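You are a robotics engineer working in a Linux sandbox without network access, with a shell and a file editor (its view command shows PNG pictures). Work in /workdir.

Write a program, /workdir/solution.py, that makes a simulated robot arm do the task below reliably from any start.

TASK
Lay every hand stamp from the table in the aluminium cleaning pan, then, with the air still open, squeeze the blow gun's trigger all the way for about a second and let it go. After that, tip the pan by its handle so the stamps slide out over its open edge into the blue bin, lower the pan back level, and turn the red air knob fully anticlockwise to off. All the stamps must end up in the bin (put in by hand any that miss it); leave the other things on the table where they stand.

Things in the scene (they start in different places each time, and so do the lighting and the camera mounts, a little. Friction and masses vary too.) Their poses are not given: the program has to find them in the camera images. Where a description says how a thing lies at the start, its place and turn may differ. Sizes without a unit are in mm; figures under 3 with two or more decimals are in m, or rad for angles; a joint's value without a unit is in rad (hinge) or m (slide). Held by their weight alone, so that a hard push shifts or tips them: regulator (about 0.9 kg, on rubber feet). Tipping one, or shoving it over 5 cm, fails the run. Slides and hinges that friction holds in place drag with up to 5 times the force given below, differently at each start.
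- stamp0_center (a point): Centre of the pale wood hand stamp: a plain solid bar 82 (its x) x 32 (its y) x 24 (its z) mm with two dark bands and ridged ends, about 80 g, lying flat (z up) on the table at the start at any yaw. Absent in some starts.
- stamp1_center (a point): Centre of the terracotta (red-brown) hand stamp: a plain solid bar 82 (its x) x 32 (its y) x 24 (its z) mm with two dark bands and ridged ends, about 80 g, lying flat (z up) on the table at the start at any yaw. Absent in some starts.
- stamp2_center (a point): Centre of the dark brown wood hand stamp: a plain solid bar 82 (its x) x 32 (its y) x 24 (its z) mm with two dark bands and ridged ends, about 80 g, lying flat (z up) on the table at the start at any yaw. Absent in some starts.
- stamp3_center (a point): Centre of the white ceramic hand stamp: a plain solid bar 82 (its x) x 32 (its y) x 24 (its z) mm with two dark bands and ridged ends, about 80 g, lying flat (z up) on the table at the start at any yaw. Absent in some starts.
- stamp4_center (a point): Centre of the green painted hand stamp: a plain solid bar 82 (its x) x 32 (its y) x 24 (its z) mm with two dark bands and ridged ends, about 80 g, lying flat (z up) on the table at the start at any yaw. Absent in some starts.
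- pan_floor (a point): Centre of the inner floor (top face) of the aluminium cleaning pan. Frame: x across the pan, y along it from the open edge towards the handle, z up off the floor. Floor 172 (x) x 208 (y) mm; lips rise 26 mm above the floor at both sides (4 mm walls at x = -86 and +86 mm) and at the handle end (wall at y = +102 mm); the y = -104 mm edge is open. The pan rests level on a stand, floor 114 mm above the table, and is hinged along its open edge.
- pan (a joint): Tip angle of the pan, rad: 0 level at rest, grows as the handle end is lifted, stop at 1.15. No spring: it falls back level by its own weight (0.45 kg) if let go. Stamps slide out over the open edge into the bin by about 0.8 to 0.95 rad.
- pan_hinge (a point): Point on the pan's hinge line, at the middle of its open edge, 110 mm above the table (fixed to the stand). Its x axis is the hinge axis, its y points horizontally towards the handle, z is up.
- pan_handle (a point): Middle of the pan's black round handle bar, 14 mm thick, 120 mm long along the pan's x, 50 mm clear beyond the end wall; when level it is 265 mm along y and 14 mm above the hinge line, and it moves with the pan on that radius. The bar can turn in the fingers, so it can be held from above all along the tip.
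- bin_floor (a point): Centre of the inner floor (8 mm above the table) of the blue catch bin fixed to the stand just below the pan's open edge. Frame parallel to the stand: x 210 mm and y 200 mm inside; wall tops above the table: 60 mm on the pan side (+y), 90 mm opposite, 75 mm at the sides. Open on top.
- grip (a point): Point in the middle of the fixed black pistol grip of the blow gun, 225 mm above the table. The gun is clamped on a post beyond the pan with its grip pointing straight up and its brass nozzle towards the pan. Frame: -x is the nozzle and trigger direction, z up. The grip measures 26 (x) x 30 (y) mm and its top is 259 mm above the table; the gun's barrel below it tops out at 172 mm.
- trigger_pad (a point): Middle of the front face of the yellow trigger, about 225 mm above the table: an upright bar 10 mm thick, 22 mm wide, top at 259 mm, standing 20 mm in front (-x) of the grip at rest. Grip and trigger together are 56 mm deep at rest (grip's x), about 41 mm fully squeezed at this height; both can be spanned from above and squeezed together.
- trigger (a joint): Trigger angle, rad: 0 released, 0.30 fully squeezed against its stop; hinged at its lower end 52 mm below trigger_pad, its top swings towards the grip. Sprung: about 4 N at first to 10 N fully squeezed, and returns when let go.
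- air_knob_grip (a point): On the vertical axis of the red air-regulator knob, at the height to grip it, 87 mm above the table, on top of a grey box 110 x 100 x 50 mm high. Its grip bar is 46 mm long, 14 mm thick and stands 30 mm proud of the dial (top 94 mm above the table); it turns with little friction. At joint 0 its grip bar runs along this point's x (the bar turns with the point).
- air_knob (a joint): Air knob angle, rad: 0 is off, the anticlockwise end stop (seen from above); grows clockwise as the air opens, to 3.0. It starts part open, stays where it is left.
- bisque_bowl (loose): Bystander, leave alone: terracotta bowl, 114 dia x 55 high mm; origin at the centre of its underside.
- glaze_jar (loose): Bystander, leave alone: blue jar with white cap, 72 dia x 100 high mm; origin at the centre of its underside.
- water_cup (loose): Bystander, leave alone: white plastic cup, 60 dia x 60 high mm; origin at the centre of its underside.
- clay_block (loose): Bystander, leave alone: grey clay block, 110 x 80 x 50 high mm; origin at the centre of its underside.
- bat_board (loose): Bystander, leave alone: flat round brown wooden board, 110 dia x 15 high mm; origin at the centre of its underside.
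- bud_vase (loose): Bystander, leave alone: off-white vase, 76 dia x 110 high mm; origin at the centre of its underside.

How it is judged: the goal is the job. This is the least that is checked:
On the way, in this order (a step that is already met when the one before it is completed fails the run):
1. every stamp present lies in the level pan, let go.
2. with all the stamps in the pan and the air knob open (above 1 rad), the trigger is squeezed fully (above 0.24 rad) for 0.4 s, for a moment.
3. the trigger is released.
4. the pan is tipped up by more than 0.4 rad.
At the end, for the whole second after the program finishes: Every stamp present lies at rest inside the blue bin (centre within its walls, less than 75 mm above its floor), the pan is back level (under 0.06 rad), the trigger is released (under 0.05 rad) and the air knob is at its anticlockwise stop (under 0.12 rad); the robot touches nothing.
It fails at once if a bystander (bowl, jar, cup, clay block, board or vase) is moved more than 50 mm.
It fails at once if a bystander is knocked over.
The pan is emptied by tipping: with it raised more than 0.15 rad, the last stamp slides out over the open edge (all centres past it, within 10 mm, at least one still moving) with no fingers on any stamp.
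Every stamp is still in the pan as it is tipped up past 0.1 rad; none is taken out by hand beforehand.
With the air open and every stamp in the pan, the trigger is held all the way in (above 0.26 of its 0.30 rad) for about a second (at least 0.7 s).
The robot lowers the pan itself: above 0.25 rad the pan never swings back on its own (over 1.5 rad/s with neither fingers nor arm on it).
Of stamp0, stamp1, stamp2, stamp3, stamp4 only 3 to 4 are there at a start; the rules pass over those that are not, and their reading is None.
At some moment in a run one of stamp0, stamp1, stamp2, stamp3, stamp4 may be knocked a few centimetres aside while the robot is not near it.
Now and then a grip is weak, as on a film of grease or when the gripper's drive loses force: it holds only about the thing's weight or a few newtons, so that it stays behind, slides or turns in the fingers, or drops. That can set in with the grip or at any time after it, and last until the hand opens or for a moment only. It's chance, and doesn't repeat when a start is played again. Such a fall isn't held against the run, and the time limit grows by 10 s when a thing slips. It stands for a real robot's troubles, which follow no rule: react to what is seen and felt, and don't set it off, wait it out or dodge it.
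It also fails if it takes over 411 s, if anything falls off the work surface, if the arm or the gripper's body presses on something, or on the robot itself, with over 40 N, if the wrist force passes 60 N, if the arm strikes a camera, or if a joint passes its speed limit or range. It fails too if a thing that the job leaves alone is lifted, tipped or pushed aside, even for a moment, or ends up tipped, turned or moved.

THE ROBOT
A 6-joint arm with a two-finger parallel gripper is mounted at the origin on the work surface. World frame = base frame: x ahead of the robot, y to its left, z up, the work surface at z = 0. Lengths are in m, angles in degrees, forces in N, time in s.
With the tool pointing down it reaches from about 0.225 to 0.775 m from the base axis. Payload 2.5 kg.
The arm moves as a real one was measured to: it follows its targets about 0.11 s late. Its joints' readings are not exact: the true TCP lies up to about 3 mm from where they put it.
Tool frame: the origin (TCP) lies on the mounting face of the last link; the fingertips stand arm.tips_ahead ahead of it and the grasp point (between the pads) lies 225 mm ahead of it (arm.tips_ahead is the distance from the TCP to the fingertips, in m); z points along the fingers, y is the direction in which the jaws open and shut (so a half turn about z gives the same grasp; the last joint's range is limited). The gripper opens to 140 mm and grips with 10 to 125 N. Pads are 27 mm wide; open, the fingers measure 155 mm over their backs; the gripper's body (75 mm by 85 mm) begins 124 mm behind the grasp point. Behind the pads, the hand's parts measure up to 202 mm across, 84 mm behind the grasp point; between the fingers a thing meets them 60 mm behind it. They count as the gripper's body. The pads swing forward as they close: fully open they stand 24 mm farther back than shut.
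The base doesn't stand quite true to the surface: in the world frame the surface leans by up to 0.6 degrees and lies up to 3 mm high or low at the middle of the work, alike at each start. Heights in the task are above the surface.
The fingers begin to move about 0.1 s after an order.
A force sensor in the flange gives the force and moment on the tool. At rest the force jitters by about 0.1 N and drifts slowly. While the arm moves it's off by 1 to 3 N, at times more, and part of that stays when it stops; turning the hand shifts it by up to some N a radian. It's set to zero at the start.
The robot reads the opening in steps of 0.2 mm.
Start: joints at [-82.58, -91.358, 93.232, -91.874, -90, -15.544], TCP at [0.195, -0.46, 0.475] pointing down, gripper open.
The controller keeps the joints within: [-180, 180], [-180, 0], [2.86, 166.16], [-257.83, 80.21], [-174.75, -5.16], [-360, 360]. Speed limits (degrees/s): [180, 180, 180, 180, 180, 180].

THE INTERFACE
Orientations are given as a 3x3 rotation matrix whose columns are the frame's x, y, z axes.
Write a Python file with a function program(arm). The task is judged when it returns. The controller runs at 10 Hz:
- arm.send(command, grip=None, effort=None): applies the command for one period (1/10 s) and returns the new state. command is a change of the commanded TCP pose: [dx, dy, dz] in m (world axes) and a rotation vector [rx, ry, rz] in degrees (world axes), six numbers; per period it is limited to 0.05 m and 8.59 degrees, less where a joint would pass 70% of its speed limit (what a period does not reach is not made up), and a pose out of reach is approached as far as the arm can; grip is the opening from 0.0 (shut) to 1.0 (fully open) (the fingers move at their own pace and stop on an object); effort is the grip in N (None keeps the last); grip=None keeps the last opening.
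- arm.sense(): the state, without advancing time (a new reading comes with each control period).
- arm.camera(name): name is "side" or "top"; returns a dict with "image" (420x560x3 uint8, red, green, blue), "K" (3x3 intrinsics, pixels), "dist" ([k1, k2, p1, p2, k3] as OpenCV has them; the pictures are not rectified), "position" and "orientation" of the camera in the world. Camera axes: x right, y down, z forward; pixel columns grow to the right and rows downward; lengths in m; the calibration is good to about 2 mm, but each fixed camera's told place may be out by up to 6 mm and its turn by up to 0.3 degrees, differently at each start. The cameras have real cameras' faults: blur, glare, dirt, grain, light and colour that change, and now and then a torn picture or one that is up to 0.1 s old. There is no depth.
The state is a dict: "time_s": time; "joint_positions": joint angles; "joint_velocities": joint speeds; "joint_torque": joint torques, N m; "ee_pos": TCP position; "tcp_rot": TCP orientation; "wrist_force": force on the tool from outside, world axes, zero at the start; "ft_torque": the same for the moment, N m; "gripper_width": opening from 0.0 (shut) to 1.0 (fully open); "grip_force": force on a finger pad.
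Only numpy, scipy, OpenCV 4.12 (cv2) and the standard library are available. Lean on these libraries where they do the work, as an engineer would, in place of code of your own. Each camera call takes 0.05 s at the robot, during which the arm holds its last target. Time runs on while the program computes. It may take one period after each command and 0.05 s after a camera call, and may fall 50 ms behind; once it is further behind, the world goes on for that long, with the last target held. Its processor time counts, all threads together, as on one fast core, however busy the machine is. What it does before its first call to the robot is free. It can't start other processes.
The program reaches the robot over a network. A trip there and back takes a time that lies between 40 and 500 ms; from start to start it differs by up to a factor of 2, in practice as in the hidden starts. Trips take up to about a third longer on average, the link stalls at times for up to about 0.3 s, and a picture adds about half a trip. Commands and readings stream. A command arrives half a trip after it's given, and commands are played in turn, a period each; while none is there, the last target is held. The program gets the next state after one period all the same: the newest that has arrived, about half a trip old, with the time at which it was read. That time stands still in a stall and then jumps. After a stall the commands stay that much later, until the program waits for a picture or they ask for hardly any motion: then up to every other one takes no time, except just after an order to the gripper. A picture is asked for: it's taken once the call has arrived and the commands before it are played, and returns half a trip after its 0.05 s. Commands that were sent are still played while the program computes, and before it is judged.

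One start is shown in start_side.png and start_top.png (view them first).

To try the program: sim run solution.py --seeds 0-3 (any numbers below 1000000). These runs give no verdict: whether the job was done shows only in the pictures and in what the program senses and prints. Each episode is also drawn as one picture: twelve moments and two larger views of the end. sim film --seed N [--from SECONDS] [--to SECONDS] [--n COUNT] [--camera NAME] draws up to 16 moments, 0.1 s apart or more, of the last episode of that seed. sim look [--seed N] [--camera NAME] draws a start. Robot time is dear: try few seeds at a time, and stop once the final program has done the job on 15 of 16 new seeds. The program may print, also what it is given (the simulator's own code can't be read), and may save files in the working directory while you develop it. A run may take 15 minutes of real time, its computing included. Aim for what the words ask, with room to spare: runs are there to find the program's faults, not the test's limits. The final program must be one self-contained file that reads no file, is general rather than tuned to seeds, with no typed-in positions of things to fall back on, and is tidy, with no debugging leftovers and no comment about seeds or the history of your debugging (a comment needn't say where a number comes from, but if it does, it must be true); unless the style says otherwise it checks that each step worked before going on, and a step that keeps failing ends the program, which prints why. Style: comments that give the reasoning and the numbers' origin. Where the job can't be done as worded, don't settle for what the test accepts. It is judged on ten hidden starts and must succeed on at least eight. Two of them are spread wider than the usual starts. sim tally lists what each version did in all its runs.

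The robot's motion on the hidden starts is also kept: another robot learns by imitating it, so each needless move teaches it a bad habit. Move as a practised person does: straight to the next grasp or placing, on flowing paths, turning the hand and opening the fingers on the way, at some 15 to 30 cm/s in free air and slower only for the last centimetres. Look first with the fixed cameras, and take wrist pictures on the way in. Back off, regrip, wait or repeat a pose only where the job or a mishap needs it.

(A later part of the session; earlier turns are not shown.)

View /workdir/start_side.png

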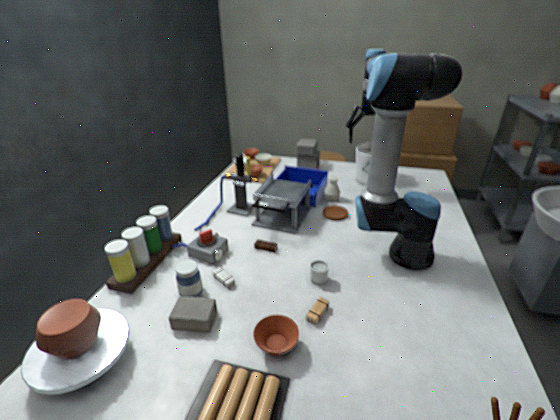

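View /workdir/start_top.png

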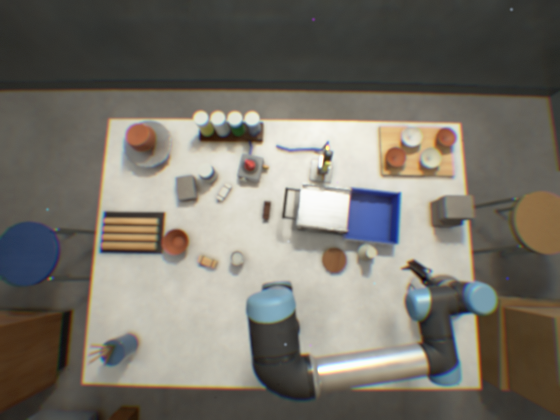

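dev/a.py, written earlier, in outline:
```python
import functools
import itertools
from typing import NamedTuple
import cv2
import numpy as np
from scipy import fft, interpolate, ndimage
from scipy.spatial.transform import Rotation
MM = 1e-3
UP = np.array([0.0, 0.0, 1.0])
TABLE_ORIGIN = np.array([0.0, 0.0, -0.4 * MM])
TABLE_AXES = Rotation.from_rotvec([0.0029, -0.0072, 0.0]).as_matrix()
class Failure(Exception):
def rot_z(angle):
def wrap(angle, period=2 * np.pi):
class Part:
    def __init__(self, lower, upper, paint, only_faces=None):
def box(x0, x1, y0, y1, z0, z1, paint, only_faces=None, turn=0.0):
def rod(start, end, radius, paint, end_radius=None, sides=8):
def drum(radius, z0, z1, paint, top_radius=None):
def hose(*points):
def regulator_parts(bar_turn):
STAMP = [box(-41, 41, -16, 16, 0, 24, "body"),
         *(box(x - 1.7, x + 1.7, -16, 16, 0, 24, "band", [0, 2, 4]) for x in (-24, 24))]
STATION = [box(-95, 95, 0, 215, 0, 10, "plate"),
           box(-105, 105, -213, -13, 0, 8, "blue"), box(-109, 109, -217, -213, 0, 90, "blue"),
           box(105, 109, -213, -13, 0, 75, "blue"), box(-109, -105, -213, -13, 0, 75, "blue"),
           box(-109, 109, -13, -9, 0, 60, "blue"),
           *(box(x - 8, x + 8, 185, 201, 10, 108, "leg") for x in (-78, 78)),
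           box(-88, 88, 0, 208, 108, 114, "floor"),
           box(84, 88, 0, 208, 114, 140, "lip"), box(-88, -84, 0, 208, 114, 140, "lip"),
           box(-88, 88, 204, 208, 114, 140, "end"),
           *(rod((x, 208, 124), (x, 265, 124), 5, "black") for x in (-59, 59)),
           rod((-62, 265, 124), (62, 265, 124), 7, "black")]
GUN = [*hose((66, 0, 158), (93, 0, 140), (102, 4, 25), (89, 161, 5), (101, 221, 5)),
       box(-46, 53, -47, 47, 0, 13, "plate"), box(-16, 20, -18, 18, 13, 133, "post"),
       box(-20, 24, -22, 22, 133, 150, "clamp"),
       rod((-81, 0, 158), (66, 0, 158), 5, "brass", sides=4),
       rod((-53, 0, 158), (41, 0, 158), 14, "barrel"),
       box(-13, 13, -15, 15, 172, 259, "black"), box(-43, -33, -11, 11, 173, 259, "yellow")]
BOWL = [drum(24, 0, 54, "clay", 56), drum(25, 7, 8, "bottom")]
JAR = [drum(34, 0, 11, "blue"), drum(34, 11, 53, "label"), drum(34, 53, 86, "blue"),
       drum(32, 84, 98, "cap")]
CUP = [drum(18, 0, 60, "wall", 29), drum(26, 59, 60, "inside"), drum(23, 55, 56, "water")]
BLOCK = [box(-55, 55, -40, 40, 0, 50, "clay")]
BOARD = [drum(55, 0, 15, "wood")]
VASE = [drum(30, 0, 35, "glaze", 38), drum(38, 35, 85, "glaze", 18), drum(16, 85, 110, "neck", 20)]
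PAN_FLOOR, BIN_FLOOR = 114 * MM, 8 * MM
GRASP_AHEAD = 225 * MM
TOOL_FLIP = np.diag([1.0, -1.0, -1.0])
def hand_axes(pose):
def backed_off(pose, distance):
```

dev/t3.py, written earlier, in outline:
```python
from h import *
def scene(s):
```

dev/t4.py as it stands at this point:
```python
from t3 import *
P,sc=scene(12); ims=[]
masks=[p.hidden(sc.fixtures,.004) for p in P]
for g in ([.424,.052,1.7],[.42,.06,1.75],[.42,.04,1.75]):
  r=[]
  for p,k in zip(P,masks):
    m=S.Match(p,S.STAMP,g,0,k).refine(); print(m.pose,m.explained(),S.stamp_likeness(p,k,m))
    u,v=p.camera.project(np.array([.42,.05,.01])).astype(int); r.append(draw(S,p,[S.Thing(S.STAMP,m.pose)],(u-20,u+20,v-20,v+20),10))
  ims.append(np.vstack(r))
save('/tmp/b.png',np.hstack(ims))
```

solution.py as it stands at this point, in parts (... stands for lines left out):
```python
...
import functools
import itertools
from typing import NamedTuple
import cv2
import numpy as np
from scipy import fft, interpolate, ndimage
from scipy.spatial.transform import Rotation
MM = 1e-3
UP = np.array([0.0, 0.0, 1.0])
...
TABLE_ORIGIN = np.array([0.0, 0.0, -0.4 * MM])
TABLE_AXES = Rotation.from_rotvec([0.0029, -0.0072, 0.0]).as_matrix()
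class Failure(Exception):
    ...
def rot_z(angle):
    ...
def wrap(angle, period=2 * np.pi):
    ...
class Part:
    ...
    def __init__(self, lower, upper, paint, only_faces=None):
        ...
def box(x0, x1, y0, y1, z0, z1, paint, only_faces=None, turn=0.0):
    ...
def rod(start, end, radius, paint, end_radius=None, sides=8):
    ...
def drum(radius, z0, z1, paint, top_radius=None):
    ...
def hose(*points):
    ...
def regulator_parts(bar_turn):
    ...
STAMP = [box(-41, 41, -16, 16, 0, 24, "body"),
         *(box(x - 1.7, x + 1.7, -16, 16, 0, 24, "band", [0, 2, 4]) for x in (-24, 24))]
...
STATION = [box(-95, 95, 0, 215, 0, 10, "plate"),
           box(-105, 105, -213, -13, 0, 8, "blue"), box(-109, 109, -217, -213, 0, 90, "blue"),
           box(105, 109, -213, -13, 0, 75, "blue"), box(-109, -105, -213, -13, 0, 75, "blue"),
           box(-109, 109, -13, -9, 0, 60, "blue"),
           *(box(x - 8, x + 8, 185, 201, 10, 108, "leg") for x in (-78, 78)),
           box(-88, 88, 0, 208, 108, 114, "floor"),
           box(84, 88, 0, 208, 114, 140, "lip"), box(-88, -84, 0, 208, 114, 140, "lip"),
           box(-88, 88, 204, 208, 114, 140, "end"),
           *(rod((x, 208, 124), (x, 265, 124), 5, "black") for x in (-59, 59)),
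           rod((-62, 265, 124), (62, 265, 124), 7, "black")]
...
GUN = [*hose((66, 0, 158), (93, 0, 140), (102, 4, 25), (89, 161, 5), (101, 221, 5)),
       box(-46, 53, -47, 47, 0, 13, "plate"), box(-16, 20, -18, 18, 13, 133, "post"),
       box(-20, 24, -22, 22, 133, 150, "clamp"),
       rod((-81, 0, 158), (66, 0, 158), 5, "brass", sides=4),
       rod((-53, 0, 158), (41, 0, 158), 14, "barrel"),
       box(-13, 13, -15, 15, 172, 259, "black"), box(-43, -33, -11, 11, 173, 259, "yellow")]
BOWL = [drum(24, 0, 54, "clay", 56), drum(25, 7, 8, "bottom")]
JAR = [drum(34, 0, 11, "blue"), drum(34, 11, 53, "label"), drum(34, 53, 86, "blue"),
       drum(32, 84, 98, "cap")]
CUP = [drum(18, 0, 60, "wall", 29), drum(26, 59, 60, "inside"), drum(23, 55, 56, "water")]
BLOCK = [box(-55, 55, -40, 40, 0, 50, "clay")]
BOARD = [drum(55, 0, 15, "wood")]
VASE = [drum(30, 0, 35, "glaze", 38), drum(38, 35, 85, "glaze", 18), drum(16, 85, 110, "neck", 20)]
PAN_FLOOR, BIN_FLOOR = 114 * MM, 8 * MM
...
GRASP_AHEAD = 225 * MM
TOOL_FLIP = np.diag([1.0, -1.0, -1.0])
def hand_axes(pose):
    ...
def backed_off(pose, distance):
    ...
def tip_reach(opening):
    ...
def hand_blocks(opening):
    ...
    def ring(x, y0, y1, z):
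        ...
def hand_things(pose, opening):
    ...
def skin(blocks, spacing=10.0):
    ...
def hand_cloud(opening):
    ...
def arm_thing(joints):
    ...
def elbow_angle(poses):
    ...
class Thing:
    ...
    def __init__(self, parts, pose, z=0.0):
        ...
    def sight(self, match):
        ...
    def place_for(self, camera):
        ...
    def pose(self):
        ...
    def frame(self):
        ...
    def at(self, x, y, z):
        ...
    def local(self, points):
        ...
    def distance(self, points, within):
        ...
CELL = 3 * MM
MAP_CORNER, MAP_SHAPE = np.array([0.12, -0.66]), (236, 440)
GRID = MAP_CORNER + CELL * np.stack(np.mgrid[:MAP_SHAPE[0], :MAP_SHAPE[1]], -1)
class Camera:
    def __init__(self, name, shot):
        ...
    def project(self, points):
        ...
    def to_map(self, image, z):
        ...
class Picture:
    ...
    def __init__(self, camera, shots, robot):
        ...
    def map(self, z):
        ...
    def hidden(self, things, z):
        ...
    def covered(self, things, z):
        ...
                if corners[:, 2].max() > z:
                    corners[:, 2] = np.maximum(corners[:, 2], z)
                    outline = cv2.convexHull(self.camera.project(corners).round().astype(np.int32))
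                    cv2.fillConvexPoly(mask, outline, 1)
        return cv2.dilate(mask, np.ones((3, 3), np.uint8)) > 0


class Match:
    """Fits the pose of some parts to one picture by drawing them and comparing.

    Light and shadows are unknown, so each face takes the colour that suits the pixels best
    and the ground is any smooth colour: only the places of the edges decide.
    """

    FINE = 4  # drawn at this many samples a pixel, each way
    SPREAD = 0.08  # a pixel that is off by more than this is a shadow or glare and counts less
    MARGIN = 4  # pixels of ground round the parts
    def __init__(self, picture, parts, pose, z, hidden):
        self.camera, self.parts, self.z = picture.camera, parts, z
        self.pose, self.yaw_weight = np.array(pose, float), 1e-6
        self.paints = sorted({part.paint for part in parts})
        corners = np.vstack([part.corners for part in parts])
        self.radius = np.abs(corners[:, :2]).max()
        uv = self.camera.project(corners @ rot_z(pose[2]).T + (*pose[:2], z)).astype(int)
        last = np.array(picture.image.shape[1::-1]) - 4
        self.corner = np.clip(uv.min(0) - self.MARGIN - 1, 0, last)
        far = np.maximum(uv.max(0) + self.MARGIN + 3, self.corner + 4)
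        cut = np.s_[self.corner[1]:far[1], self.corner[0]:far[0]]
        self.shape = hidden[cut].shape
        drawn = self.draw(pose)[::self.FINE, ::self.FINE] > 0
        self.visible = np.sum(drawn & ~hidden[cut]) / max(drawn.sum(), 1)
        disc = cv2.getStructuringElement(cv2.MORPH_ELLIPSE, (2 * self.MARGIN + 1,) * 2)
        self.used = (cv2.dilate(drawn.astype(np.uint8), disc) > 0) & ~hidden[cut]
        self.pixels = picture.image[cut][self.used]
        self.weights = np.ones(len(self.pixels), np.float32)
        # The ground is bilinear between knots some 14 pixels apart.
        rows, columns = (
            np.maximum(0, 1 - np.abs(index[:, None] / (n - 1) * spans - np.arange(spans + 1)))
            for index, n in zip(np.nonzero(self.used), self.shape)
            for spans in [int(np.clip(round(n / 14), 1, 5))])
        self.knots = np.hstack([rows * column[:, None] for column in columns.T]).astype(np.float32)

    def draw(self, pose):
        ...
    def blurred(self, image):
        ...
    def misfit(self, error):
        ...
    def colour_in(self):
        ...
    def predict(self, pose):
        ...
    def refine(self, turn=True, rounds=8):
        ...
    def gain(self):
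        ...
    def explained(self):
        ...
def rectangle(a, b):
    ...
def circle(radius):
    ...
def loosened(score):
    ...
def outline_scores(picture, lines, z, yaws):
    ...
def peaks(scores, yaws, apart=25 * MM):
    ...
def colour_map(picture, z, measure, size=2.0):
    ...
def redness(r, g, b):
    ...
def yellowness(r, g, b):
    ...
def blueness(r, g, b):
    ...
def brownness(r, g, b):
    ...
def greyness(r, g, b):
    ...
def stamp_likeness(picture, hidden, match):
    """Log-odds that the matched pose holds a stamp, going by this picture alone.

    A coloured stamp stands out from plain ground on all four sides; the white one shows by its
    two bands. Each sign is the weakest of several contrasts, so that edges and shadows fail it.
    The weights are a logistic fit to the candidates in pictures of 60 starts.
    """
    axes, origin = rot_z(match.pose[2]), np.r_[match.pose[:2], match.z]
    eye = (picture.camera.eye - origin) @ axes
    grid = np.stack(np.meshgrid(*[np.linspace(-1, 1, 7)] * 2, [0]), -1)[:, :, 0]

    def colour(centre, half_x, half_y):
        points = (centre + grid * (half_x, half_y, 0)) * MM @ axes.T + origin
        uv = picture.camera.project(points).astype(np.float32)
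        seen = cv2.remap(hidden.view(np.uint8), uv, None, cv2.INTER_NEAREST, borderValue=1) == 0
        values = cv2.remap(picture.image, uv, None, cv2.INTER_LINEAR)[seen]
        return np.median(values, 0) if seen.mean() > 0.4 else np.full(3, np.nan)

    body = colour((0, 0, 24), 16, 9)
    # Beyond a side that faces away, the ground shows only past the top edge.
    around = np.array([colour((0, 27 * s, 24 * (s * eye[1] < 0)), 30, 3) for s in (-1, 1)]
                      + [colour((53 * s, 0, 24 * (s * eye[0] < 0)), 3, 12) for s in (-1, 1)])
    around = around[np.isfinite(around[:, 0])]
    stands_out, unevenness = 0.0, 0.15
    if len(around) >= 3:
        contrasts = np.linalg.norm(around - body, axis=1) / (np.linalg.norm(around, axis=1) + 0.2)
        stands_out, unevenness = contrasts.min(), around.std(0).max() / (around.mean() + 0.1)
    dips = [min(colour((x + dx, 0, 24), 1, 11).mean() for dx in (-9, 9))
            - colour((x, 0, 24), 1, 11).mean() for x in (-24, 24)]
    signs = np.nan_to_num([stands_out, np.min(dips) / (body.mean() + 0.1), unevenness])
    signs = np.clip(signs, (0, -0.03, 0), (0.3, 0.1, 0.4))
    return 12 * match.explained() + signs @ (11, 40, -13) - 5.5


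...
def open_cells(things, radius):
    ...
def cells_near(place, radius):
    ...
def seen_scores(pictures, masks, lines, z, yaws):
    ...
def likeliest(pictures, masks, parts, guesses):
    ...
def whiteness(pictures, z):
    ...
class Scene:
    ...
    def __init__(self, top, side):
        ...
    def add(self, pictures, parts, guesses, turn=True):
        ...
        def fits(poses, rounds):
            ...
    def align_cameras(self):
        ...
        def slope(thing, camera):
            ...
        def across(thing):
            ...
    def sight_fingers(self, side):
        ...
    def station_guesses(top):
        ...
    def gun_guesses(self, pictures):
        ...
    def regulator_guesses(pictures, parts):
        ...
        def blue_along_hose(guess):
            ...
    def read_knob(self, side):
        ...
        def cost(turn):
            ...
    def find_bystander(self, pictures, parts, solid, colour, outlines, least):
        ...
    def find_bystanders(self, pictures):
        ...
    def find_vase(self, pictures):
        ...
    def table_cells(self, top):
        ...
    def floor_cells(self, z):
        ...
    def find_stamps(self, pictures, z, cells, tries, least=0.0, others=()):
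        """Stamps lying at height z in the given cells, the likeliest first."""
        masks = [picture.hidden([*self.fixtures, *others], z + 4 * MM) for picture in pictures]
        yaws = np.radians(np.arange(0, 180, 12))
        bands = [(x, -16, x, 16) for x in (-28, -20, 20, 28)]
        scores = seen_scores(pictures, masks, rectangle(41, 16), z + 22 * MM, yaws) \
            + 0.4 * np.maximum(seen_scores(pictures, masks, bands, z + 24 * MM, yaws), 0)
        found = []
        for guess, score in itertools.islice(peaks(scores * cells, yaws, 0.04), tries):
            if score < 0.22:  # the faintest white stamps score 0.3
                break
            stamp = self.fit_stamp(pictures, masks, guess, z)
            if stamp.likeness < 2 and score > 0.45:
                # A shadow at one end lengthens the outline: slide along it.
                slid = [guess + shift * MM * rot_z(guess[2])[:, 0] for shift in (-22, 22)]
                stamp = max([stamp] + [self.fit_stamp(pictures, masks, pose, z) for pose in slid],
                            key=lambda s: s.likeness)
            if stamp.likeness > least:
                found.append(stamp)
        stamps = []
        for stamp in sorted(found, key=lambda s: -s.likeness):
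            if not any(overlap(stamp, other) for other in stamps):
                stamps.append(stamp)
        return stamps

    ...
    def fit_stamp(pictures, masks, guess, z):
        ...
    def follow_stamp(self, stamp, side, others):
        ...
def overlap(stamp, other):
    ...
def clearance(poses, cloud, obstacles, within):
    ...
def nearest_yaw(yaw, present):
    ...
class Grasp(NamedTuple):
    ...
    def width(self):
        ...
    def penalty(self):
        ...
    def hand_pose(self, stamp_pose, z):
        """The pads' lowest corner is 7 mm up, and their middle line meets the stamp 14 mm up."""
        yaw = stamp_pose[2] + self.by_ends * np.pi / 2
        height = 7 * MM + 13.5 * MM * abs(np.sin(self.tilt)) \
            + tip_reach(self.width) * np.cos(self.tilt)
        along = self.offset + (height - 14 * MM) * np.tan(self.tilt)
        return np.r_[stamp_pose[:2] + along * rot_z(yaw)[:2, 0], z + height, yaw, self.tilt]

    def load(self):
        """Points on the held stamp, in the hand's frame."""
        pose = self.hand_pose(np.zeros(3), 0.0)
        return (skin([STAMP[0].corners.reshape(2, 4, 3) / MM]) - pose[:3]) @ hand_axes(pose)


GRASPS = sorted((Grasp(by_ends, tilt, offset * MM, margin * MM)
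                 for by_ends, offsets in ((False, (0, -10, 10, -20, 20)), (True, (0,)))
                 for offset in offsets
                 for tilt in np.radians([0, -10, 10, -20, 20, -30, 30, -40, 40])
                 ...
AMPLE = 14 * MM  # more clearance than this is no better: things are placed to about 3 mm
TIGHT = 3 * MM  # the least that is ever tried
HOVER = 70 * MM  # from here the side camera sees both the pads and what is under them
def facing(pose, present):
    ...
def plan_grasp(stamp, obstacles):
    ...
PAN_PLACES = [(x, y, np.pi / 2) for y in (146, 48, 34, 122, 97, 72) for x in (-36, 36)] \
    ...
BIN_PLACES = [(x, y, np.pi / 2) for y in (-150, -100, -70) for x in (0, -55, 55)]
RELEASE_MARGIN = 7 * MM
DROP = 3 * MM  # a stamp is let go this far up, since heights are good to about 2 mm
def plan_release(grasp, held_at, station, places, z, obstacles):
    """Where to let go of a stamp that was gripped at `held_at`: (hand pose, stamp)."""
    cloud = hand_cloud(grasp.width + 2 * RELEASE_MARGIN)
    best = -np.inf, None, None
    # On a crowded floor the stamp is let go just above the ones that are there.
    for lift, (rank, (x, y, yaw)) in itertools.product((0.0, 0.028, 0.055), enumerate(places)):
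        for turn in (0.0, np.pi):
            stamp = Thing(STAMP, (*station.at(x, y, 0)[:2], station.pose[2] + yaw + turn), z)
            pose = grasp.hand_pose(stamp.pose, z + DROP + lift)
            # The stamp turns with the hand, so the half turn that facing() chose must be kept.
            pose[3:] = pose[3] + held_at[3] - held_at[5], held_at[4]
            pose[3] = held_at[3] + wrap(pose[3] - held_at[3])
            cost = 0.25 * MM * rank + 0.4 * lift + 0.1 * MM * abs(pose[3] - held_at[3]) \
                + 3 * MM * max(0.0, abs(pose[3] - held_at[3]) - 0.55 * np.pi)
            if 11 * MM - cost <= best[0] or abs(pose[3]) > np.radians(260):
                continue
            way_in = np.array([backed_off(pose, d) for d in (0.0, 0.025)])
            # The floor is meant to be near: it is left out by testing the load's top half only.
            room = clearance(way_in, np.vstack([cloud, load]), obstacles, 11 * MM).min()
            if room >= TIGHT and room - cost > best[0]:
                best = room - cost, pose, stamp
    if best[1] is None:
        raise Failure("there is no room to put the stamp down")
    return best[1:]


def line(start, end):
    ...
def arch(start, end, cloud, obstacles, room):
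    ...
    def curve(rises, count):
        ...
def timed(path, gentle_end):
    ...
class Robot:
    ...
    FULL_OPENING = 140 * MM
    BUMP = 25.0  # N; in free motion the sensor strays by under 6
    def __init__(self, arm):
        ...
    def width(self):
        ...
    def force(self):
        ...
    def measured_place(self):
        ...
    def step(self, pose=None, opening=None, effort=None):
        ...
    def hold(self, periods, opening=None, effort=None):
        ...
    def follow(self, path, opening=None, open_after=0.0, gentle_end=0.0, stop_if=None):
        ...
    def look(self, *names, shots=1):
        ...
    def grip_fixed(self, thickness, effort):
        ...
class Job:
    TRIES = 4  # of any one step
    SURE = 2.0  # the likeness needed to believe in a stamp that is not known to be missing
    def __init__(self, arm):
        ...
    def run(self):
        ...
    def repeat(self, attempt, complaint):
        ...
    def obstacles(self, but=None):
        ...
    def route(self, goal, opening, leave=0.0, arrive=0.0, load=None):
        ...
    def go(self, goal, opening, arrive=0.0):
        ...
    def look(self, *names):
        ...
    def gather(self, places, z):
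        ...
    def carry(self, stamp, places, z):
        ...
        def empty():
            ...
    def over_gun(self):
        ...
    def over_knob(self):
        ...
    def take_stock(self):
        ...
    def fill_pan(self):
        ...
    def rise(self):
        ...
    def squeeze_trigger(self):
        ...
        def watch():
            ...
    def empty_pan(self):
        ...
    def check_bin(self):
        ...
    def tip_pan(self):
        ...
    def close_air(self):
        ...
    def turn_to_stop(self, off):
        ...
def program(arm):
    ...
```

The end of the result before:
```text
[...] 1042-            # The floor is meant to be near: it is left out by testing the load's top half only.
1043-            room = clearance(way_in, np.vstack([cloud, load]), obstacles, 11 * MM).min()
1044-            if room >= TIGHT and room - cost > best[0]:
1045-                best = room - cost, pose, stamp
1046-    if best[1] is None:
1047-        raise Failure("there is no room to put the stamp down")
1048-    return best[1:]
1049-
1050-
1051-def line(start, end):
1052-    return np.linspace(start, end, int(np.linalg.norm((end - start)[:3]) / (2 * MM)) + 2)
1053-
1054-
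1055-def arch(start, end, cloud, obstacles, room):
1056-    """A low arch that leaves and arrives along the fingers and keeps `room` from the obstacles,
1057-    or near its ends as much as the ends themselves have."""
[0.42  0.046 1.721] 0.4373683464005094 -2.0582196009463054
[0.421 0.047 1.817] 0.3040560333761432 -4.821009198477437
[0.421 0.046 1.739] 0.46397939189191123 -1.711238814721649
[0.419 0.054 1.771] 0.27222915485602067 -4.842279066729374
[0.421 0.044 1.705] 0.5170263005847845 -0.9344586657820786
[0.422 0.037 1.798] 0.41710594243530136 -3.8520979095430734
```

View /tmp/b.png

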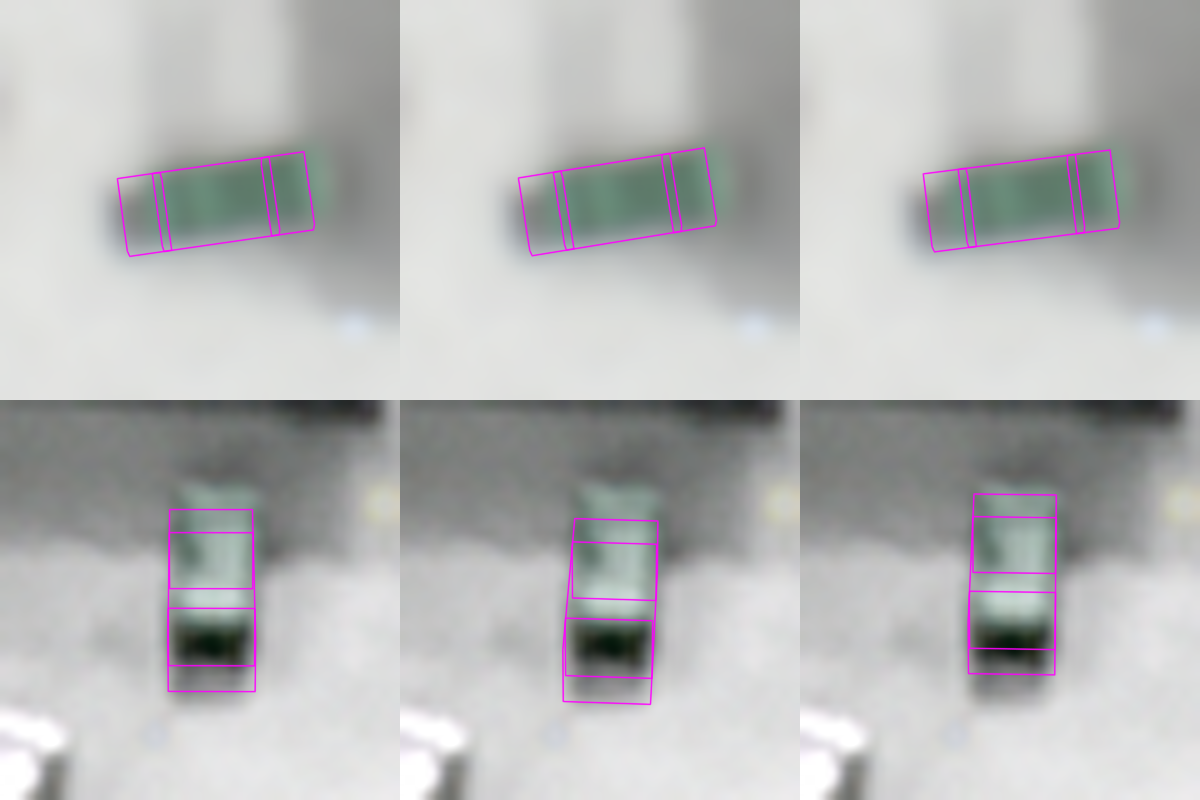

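```bash
cd /workdir/dev; python3 - <<'E'
s=open('../solution.py').read()
s=s.replace('''    cloud = hand_cloud(grasp.width + 2 * RELEASE_MARGIN)
    best = -np.inf, None, None
''','''    # The floor is meant to be near, so only the top of the load is tested.
    flip = rot_z(held_at[3] - held_at[5])
    cloud = np.vstack([hand_cloud(grasp.width + 2 * RELEASE_MARGIN), grasp.load(12 * MM) @ flip])
    best = -np.inf, None, None
''').replace('''            # The floor is meant to be near: it is left out by testing the load's top half only.
            room = clearance(way_in, np.vstack([cloud, load]), obstacles, 11 * MM).min()''','''            room = clearance(way_in, cloud, obstacles, 10 * MM).min()''').replace("if 11 * MM - cost <= best[0]","if 10 * MM - cost <= best[0] + 1e-6")
s=s.replace('''    def load(self):
        """Points on the held stamp, in the hand's frame."""
        pose = self.hand_pose(np.zeros(3), 0.0)
        return (skin([STAMP[0].corners.reshape(2, 4, 3) / MM]) - pose[:3]) @ hand_axes(pose)
''','''    def load(self, above=0.0):
        """Points on the held stamp from a height up, in the hand's frame."""
        pose = self.hand_pose(np.zeros(3), 0.0)
        points = skin([STAMP[0].corners.reshape(2, 4, 3) / MM])
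        return (points[points[:, 2] >= above] - pose[:3]) @ hand_axes(pose)
''')
s=s.replace('''        self.pixels = picture.image[cut][self.used]
''','''        self.pixels = picture.image[cut][self.used]
        # Shadows change brightness and not hue, so differences in hue count for more.
        self.pixels += HUE * (self.pixels - self.pixels.mean(1, keepdims=True))
''').replace("class Match:","HUE = 1.0\nclass Match:")
s=s.replace('''    stands_out, unevenness = 0.0, 0.15
''','''    stands_out, tinted, unevenness = 0.0, 0.0, 0.15
''').replace('''    dips = [min(''','''        hues = [c / (c.mean(-1, keepdims=True) + 0.1) for c in (around, body)]
        tinted = (hues[0] - hues[1]).std(1).min()
    dips = [min(''').replace('''    signs = np.nan_to_num([stands_out, np.min(dips) / (body.mean() + 0.1), unevenness])
    signs = np.clip(signs, (0, -0.03, 0), (0.3, 0.1, 0.4))
    return 12 * match.explained() + signs @ (11, 40, -13) - 5.5''','''    signs = np.nan_to_num([stands_out, tinted, np.min(dips) / (body.mean() + 0.1), unevenness])
    signs = np.clip(signs, (0, 0, -0.03, 0), (0.3, 0.1, 0.1, 0.4))
    match.signs = np.r_[match.explained(), signs]
    return 12 * match.explained() + signs @ (11, 20, 40, -13) - 5.5''')
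open('../solution.py','w').write(s)
E
wc -l ../solution.py
cat > t11.py <<'E'
from t3 import *
from scipy.optimize import minimize
def job(s):
    P,sc=scene(s); d=load(s); out=[]
    truth=[x for x in sc.find_stamps(P,0.,sc.table_cells(P[0]),12,-1.5) if .24<x.pose[0]<.7 and -.06<x.pose[1]<.55][:4]
    sl=S.stamp_likeness; f=S.Scene.fit_stamp; cur=[]
    def l(p,h,m):
        r=sl(p,h,m); cur.append(m.signs); return r
    def g(*a):
        cur.clear(); r=f(*a)
        if cur:
            pl=[r.place_for(c) for c in r.sightings]; ap=np.linalg.norm(pl[0]-pl[1])*1e3 if len(pl)==2 else 12
            near=min(np.linalg.norm(t.pose[:2]-r.pose[:2]) for t in truth); dup=any(S.overlap(t,r) for t in truth)
            if near<.005 or not dup: out.append((s,near<.005,np.r_[1,np.mean(cur,0),min(ap,15)/100],r.pose,ap))
        return r
    S.stamp_likeness=l; sc.fit_stamp=g
    for pics in (P,[S.Picture(p.camera,d[p.camera.name][2:],p.robot) for p in P]): sc.find_stamps(pics,0.,sc.table_cells(pics[0]),12,-2.5)
    S.stamp_likeness=sl
    return out,len(truth),[np.linalg.norm(x.place_for(sc.cameras[0])-x.place_for(sc.cameras[1]))*1e3 if len(x.sightings)==2 else np.nan for x in sc.fixtures]
if __name__=='__main__':
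  for S.HUE in map(float,sys.argv[1:]):
    R=Pool(4).map(job,range(60)); A=sum([r[0] for r in R],[]); print(S.HUE,''.join(str(r[1]) for r in R),np.nanmean([r[2] for r in R],0))
    F=np.array([a[2] for a in A]);y=np.array([a[1] for a in A])*2-1
    w=minimize(lambda w:np.logaddexp(0,-y*(F@w)).sum()+.002*w@w,np.zeros(F.shape[1])).x; v=F@w
    print(w,(y>0).sum(),(y<0).sum(),'apart',np.percentile([a[4] for a in A if a[1]],[50,90,99]))
    print(' low true',[(A[i][0],round(v[i],1)) for i in np.argsort(v) if y[i]>0][:8]); print(' high false',[(A[i][0],round(v[i],1),A[i][3][:2].round(2)) for i in np.argsort(-v) if y[i]<0][:8])
E
python3 t11.py 0 1 2 | sed 's/np.float64//g; s/array//g'; python3 t10.py 0 60 | awk '{print $1,$2,$3,$4,$5,$6,$7}' | column -c 200
```

```text
1553 ../solution.py
0.0 334333443333244334344433343343434444444433444333434344434344 [1.936 2.299 2.285 4.795 5.601 4.038 5.896 3.999]
[ -5.377  15.12    5.564  19.841  49.131 -20.902 -30.008] 422 1000 apart [2.818 5.259 7.495]
 low true [(6, (-0.0)), (3, (0.1)), (19, (0.2)), (19, (0.3)), (6, (0.3)), (3, (0.5)), (59, (1.5)), (59, (1.7))]
 high false [(36, (0.3), ([0.31, 0.01])), (36, (0.3), ([0.31, 0.01])), (15, (-0.6), ([0.42, 0.29])), (15, (-0.6), ([0.42, 0.29])), (7, (-1.1), ([ 0.24, -0.53])), (11, (-1.1), ([ 0.28, -0.43])), (42, (-1.2), ([0.33, 0.34])), (11, (-1.2), ([ 0.28, -0.43]))]
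1.0 334333443333244334344433343343434444444433444333434344434344 [1.852 2.057 1.722 4.851 5.567 3.583 5.386 3.974]
[ -4.403  13.456   8.037  17.85   54.028 -21.409 -26.345] 423 997 apart [2.726 5.735 8.336]
 low true [(19, (-0.2)), (6, (0.0)), (19, (0.1)), (6, (0.1)), (3, (0.2)), (3, (0.3)), (42, (1.8)), (59, (2.0))]
 high false [(36, (0.5), ([0.31, 0.01])), (36, (0.5), ([0.31, 0.01])), (15, (-0.5), ([0.42, 0.29])), (32, (-0.8), ([0.41, 0.62])), (7, (-1.0), ([ 0.24, -0.53])), (7, (-1.1), ([ 0.24, -0.53])), (42, (-1.6), ([0.33, 0.34])), (11, (-1.8), ([ 0.28, -0.43]))]
2.0 334333443333244334344433343343434444444433444333434344434344 [2.234 1.956 1.59  4.983 5.74  4.348 4.914 4.077]
[ -2.47   11.35    8.142  18.961  55.556 -22.665 -30.998] 423 993 apart [3.164 6.063 8.179]
 low true [(6, (-0.1)), (19, (0.1)), (19, (0.2)), (6, (0.7)), (3, (1.0)), (3, (1.2)), (20, (1.5)), (42, (1.7))]
 high false [(36, (0.6), ([0.31, 0.01])), (36, (0.5), ([0.31, 0.01])), (7, (-0.9), ([ 0.24, -0.53])), (7, (-0.9), ([ 0.24, -0.53])), (33, (-1.7), ([ 0.3, -0.6])), (52, (-1.8), ([0.44, 0.11])), (7, (-2.2), ([0.53, 0.52])), (35, (-2.2), ([ 0.35, -0.46]))]
bash: column: command not found
```

```bash
cd /workdir/dev; python3 - <<'E'
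s=open('../solution.py').read()
s=s.replace("    match.signs = np.r_[match.explained(), signs]","    match.signs = np.r_[match.explained(), signs, min(max(signs[1], signs[2], 0), 0.03)]")
s=s.replace('''            if stamp.likeness > least:
                found.append(stamp)
''','''            if stamp.likeness > least:
                found.append(stamp)
            if stamp.likeness > 2:  # so that its flank and shadow are not taken for another
                masks = [mask | picture.covered([stamp], z) for picture, mask in zip(pictures, masks)]
''')
open('../solution.py','w').write(s)
E
python3 t11.py 1.5 | sed 's/np.float64//g; s/array//g'; sed -i 's/for g in (.*/S.HUE=1.5\nfor g in ([.426,.03,1.676],[.428,.008,1.676],[.42,.04,1.75]):/; s/S.stamp_likeness(p,k,m))/S.stamp_likeness(p,k,m),m.signs)/' t4.py; python3 t4.py;  python3 t10.py 0 60 | cut -d' ' -f1-7 | paste - - - -; grep -c '' a.py b.py c.py
```

View /tmp/b.png

View /tmp/a.png

```text
[0.421 0.041 1.703] 0.43590963139310296 0.3849814092129247 [ 0.436  0.139  0.094 -0.017  0.158  0.03 ]
[0.423 0.036 1.794] 0.34808894946003166 -4.26012208565185 [ 0.348  0.067  0.029 -0.03   0.234  0.029]
[0.423 0.031 1.702] 0.36793113956211315 0.020361034197605044 [ 0.368  0.212  0.089 -0.03   0.139  0.03 ]
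[0.429 0.003 1.829] 0.15865192260930097 -6.680574030090671 [ 0.159  0.213  0.049 -0.03   0.4    0.03 ]
[0.422 0.04  1.702] 0.5080372414680753 2.448024254074614 [0.508 0.146 0.094 0.008 0.151 0.03 ]
[0.423 0.037 1.793] 0.4238614102397452 -3.1720548567842366 [ 0.424  0.078  0.029 -0.03   0.231  0.029]
0 ok t=34.3 cpu 0.15 0.21 St0[-36	1 ok t=36.2 cpu 0.17 0.18 St0[-36	2 there is no clear path job>gather>carry>route>g2>arch	3 ok t=33.9 cpu 0.18 0.23 St0[-36
4 ok t=33.6 cpu 0.17 0.24 St0[-36	5 ok t=35.4 cpu 0.18 0.23 St0[-36	6 there is no clear path job>gather>carry>route>g2>arch	7 ok t=40.0 cpu 0.17 0.68 St0[-36
8 ok t=34.5 cpu 0.17 0.51 St0[-36	9 ok t=33.1 cpu 0.18 0.24 St0[-36	10 ok t=35.8 cpu 0.22 0.20 St0[-36	11 ok t=35.0 cpu 0.16 0.19 St0[-36
12 ok t=33.8 cpu 0.14 0.16 St0[-36	13 there is no clear path job>gather>carry>route>g2>arch	14 ok t=45.7 cpu 0.17 0.16 St0[-36	15 ok t=34.5 cpu 0.19 0.25 St0[-36
16 ok t=34.2 cpu 0.18 0.58 St0[-36	17 ok t=41.6 cpu 0.18 0.24 St0[-36	18 there is no clear path job>gather>carry>route>g2>arch	19 ok t=33.9 cpu 0.14 0.20 St0[-36
20 ok t=39.9 cpu 0.20 0.37 St0[-36	21 ok t=42.4 cpu 0.15 0.17 St0[-36	22 ok t=35.9 cpu 0.17 0.17 St0[-36	23 ok t=36.2 cpu 0.16 0.17 St0[-36
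24 ok t=34.7 cpu 0.20 0.17 St0[-36	25 ok t=39.8 cpu 0.18 0.29 St0[-36	26 ok t=34.7 cpu 0.17 0.21 St0[-36	27 ok t=33.5 cpu 0.15 0.20 St0[-36
28 ok t=42.5 cpu 0.14 0.15 St0[-36	29 ok t=34.5 cpu 0.16 0.24 St0[-36	30 ok t=40.4 cpu 0.19 0.24 St0[-36	31 ok t=37.3 cpu 0.15 0.14 St0[-36
32 ok t=42.6 cpu 0.15 0.20 St0[-36	33 there is no clear path job>gather>carry>route>g2>arch	34 ok t=40.9 cpu 0.17 0.37 St0[-36	35 ok t=41.7 cpu 0.17 0.24 St0[-36
36 ok t=42.1 cpu 0.18 0.22 St0[-36	37 ok t=43.6 cpu 0.21 0.21 St0[-36	38 ok t=42.0 cpu 0.20 0.26 St0[-36	39 ok t=42.3 cpu 0.20 0.23 St0[-36
40 ok t=33.5 cpu 0.16 0.58 St0[-36	41 ok t=33.0 cpu 0.16 0.36 St0[-36	42 ok t=42.2 cpu 0.21 0.22 St0[-36	43 ok t=42.5 cpu 0.16 0.18 St0[-36
44 ok t=42.6 cpu 0.22 0.17 St0[-36	45 ok t=33.4 cpu 0.14 0.17 St0[-36	46 ok t=33.5 cpu 0.15 0.24 St0[-36	47 ok t=37.5 cpu 0.16 0.10 St0[-36
48 ok t=40.1 cpu 0.20 0.42 St0[-36	49 ok t=34.2 cpu 0.14 0.19 St0[-36	50 ok t=43.3 cpu 0.18 0.21 St0[-36	51 ok t=34.0 cpu 0.23 0.23 St0[-36
52 ok t=44.1 cpu 0.17 0.23 St0[-36	53 ok t=42.1 cpu 0.17 0.19 St0[-36	54 ok t=40.0 cpu 0.17 0.68 St0[-36	55 ok t=36.0 cpu 0.17 0.19 St0[-36
56 ok t=41.9 cpu 0.17 0.20 St0[-36	57 ok t=37.9 cpu 0.18 0.12 St0[-36	58 ok t=42.8 cpu 0.16 0.17 St0[-36	59 ok t=40.4 cpu 0.17 0.18 St0[-36
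a.py:543
b.py:562
c.py:428
Traceback (most recent call last):
  File "/workdir/dev/t11.py", line 22, in <module>
    R=Pool(4).map(job,range(60)); A=sum([r[0] for r in R],[]); print(S.HUE,''.join(str(r[1]) for r in R),np.nanmean([r[2] for r in R],0))
                                                                                                         ~~~~~~~~~~^^^^^^^^^^^^^^^^^^^^^
ValueError: setting an array element with a sequence. The requested array has an inhomogeneous shape after 1 dimensions. The detected shape was (60,) + inhomogeneous part.
```

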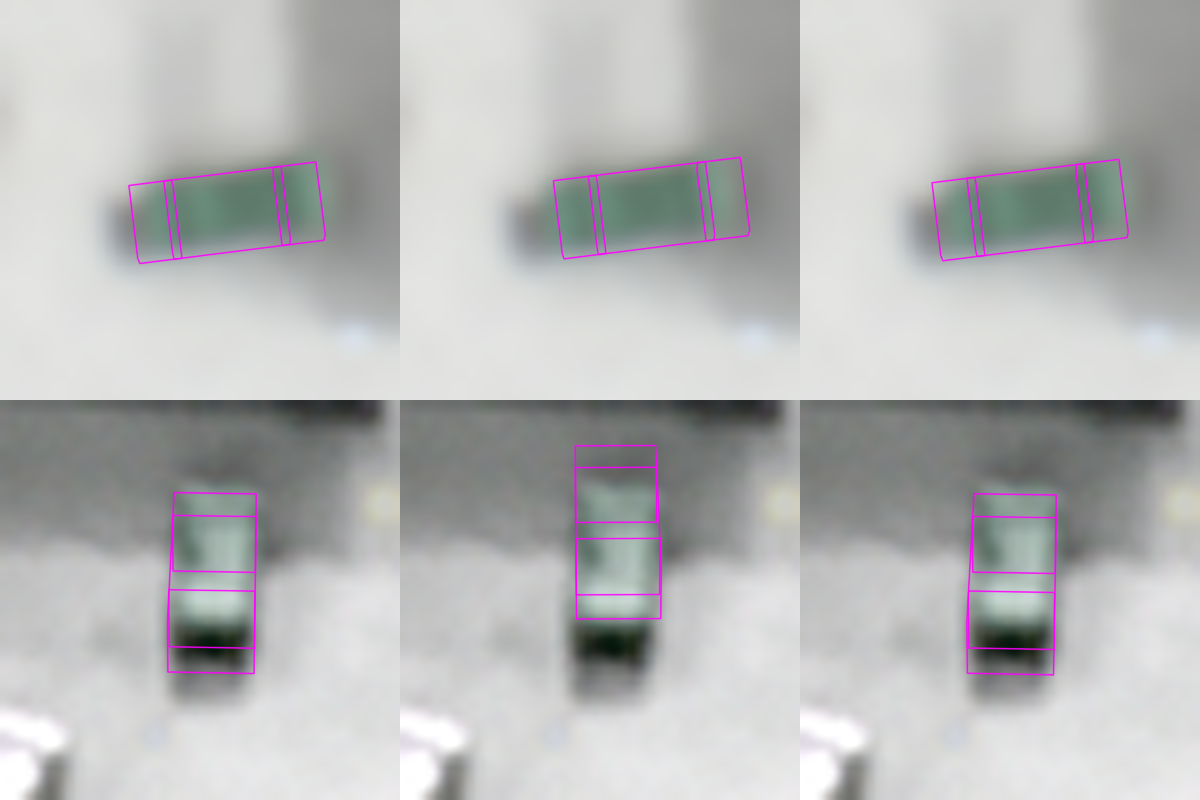

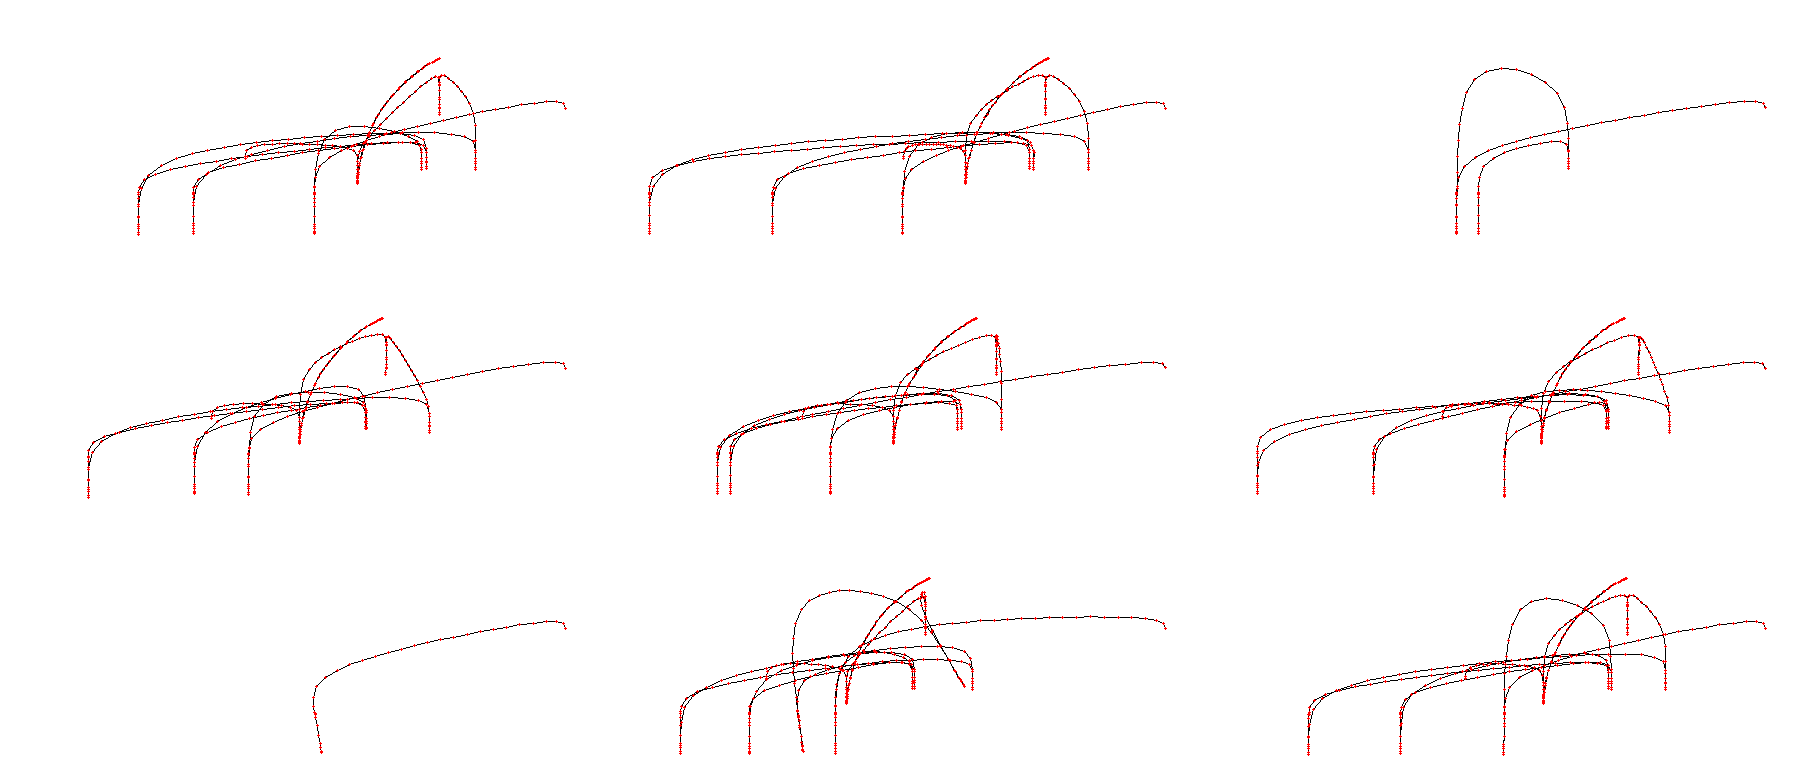

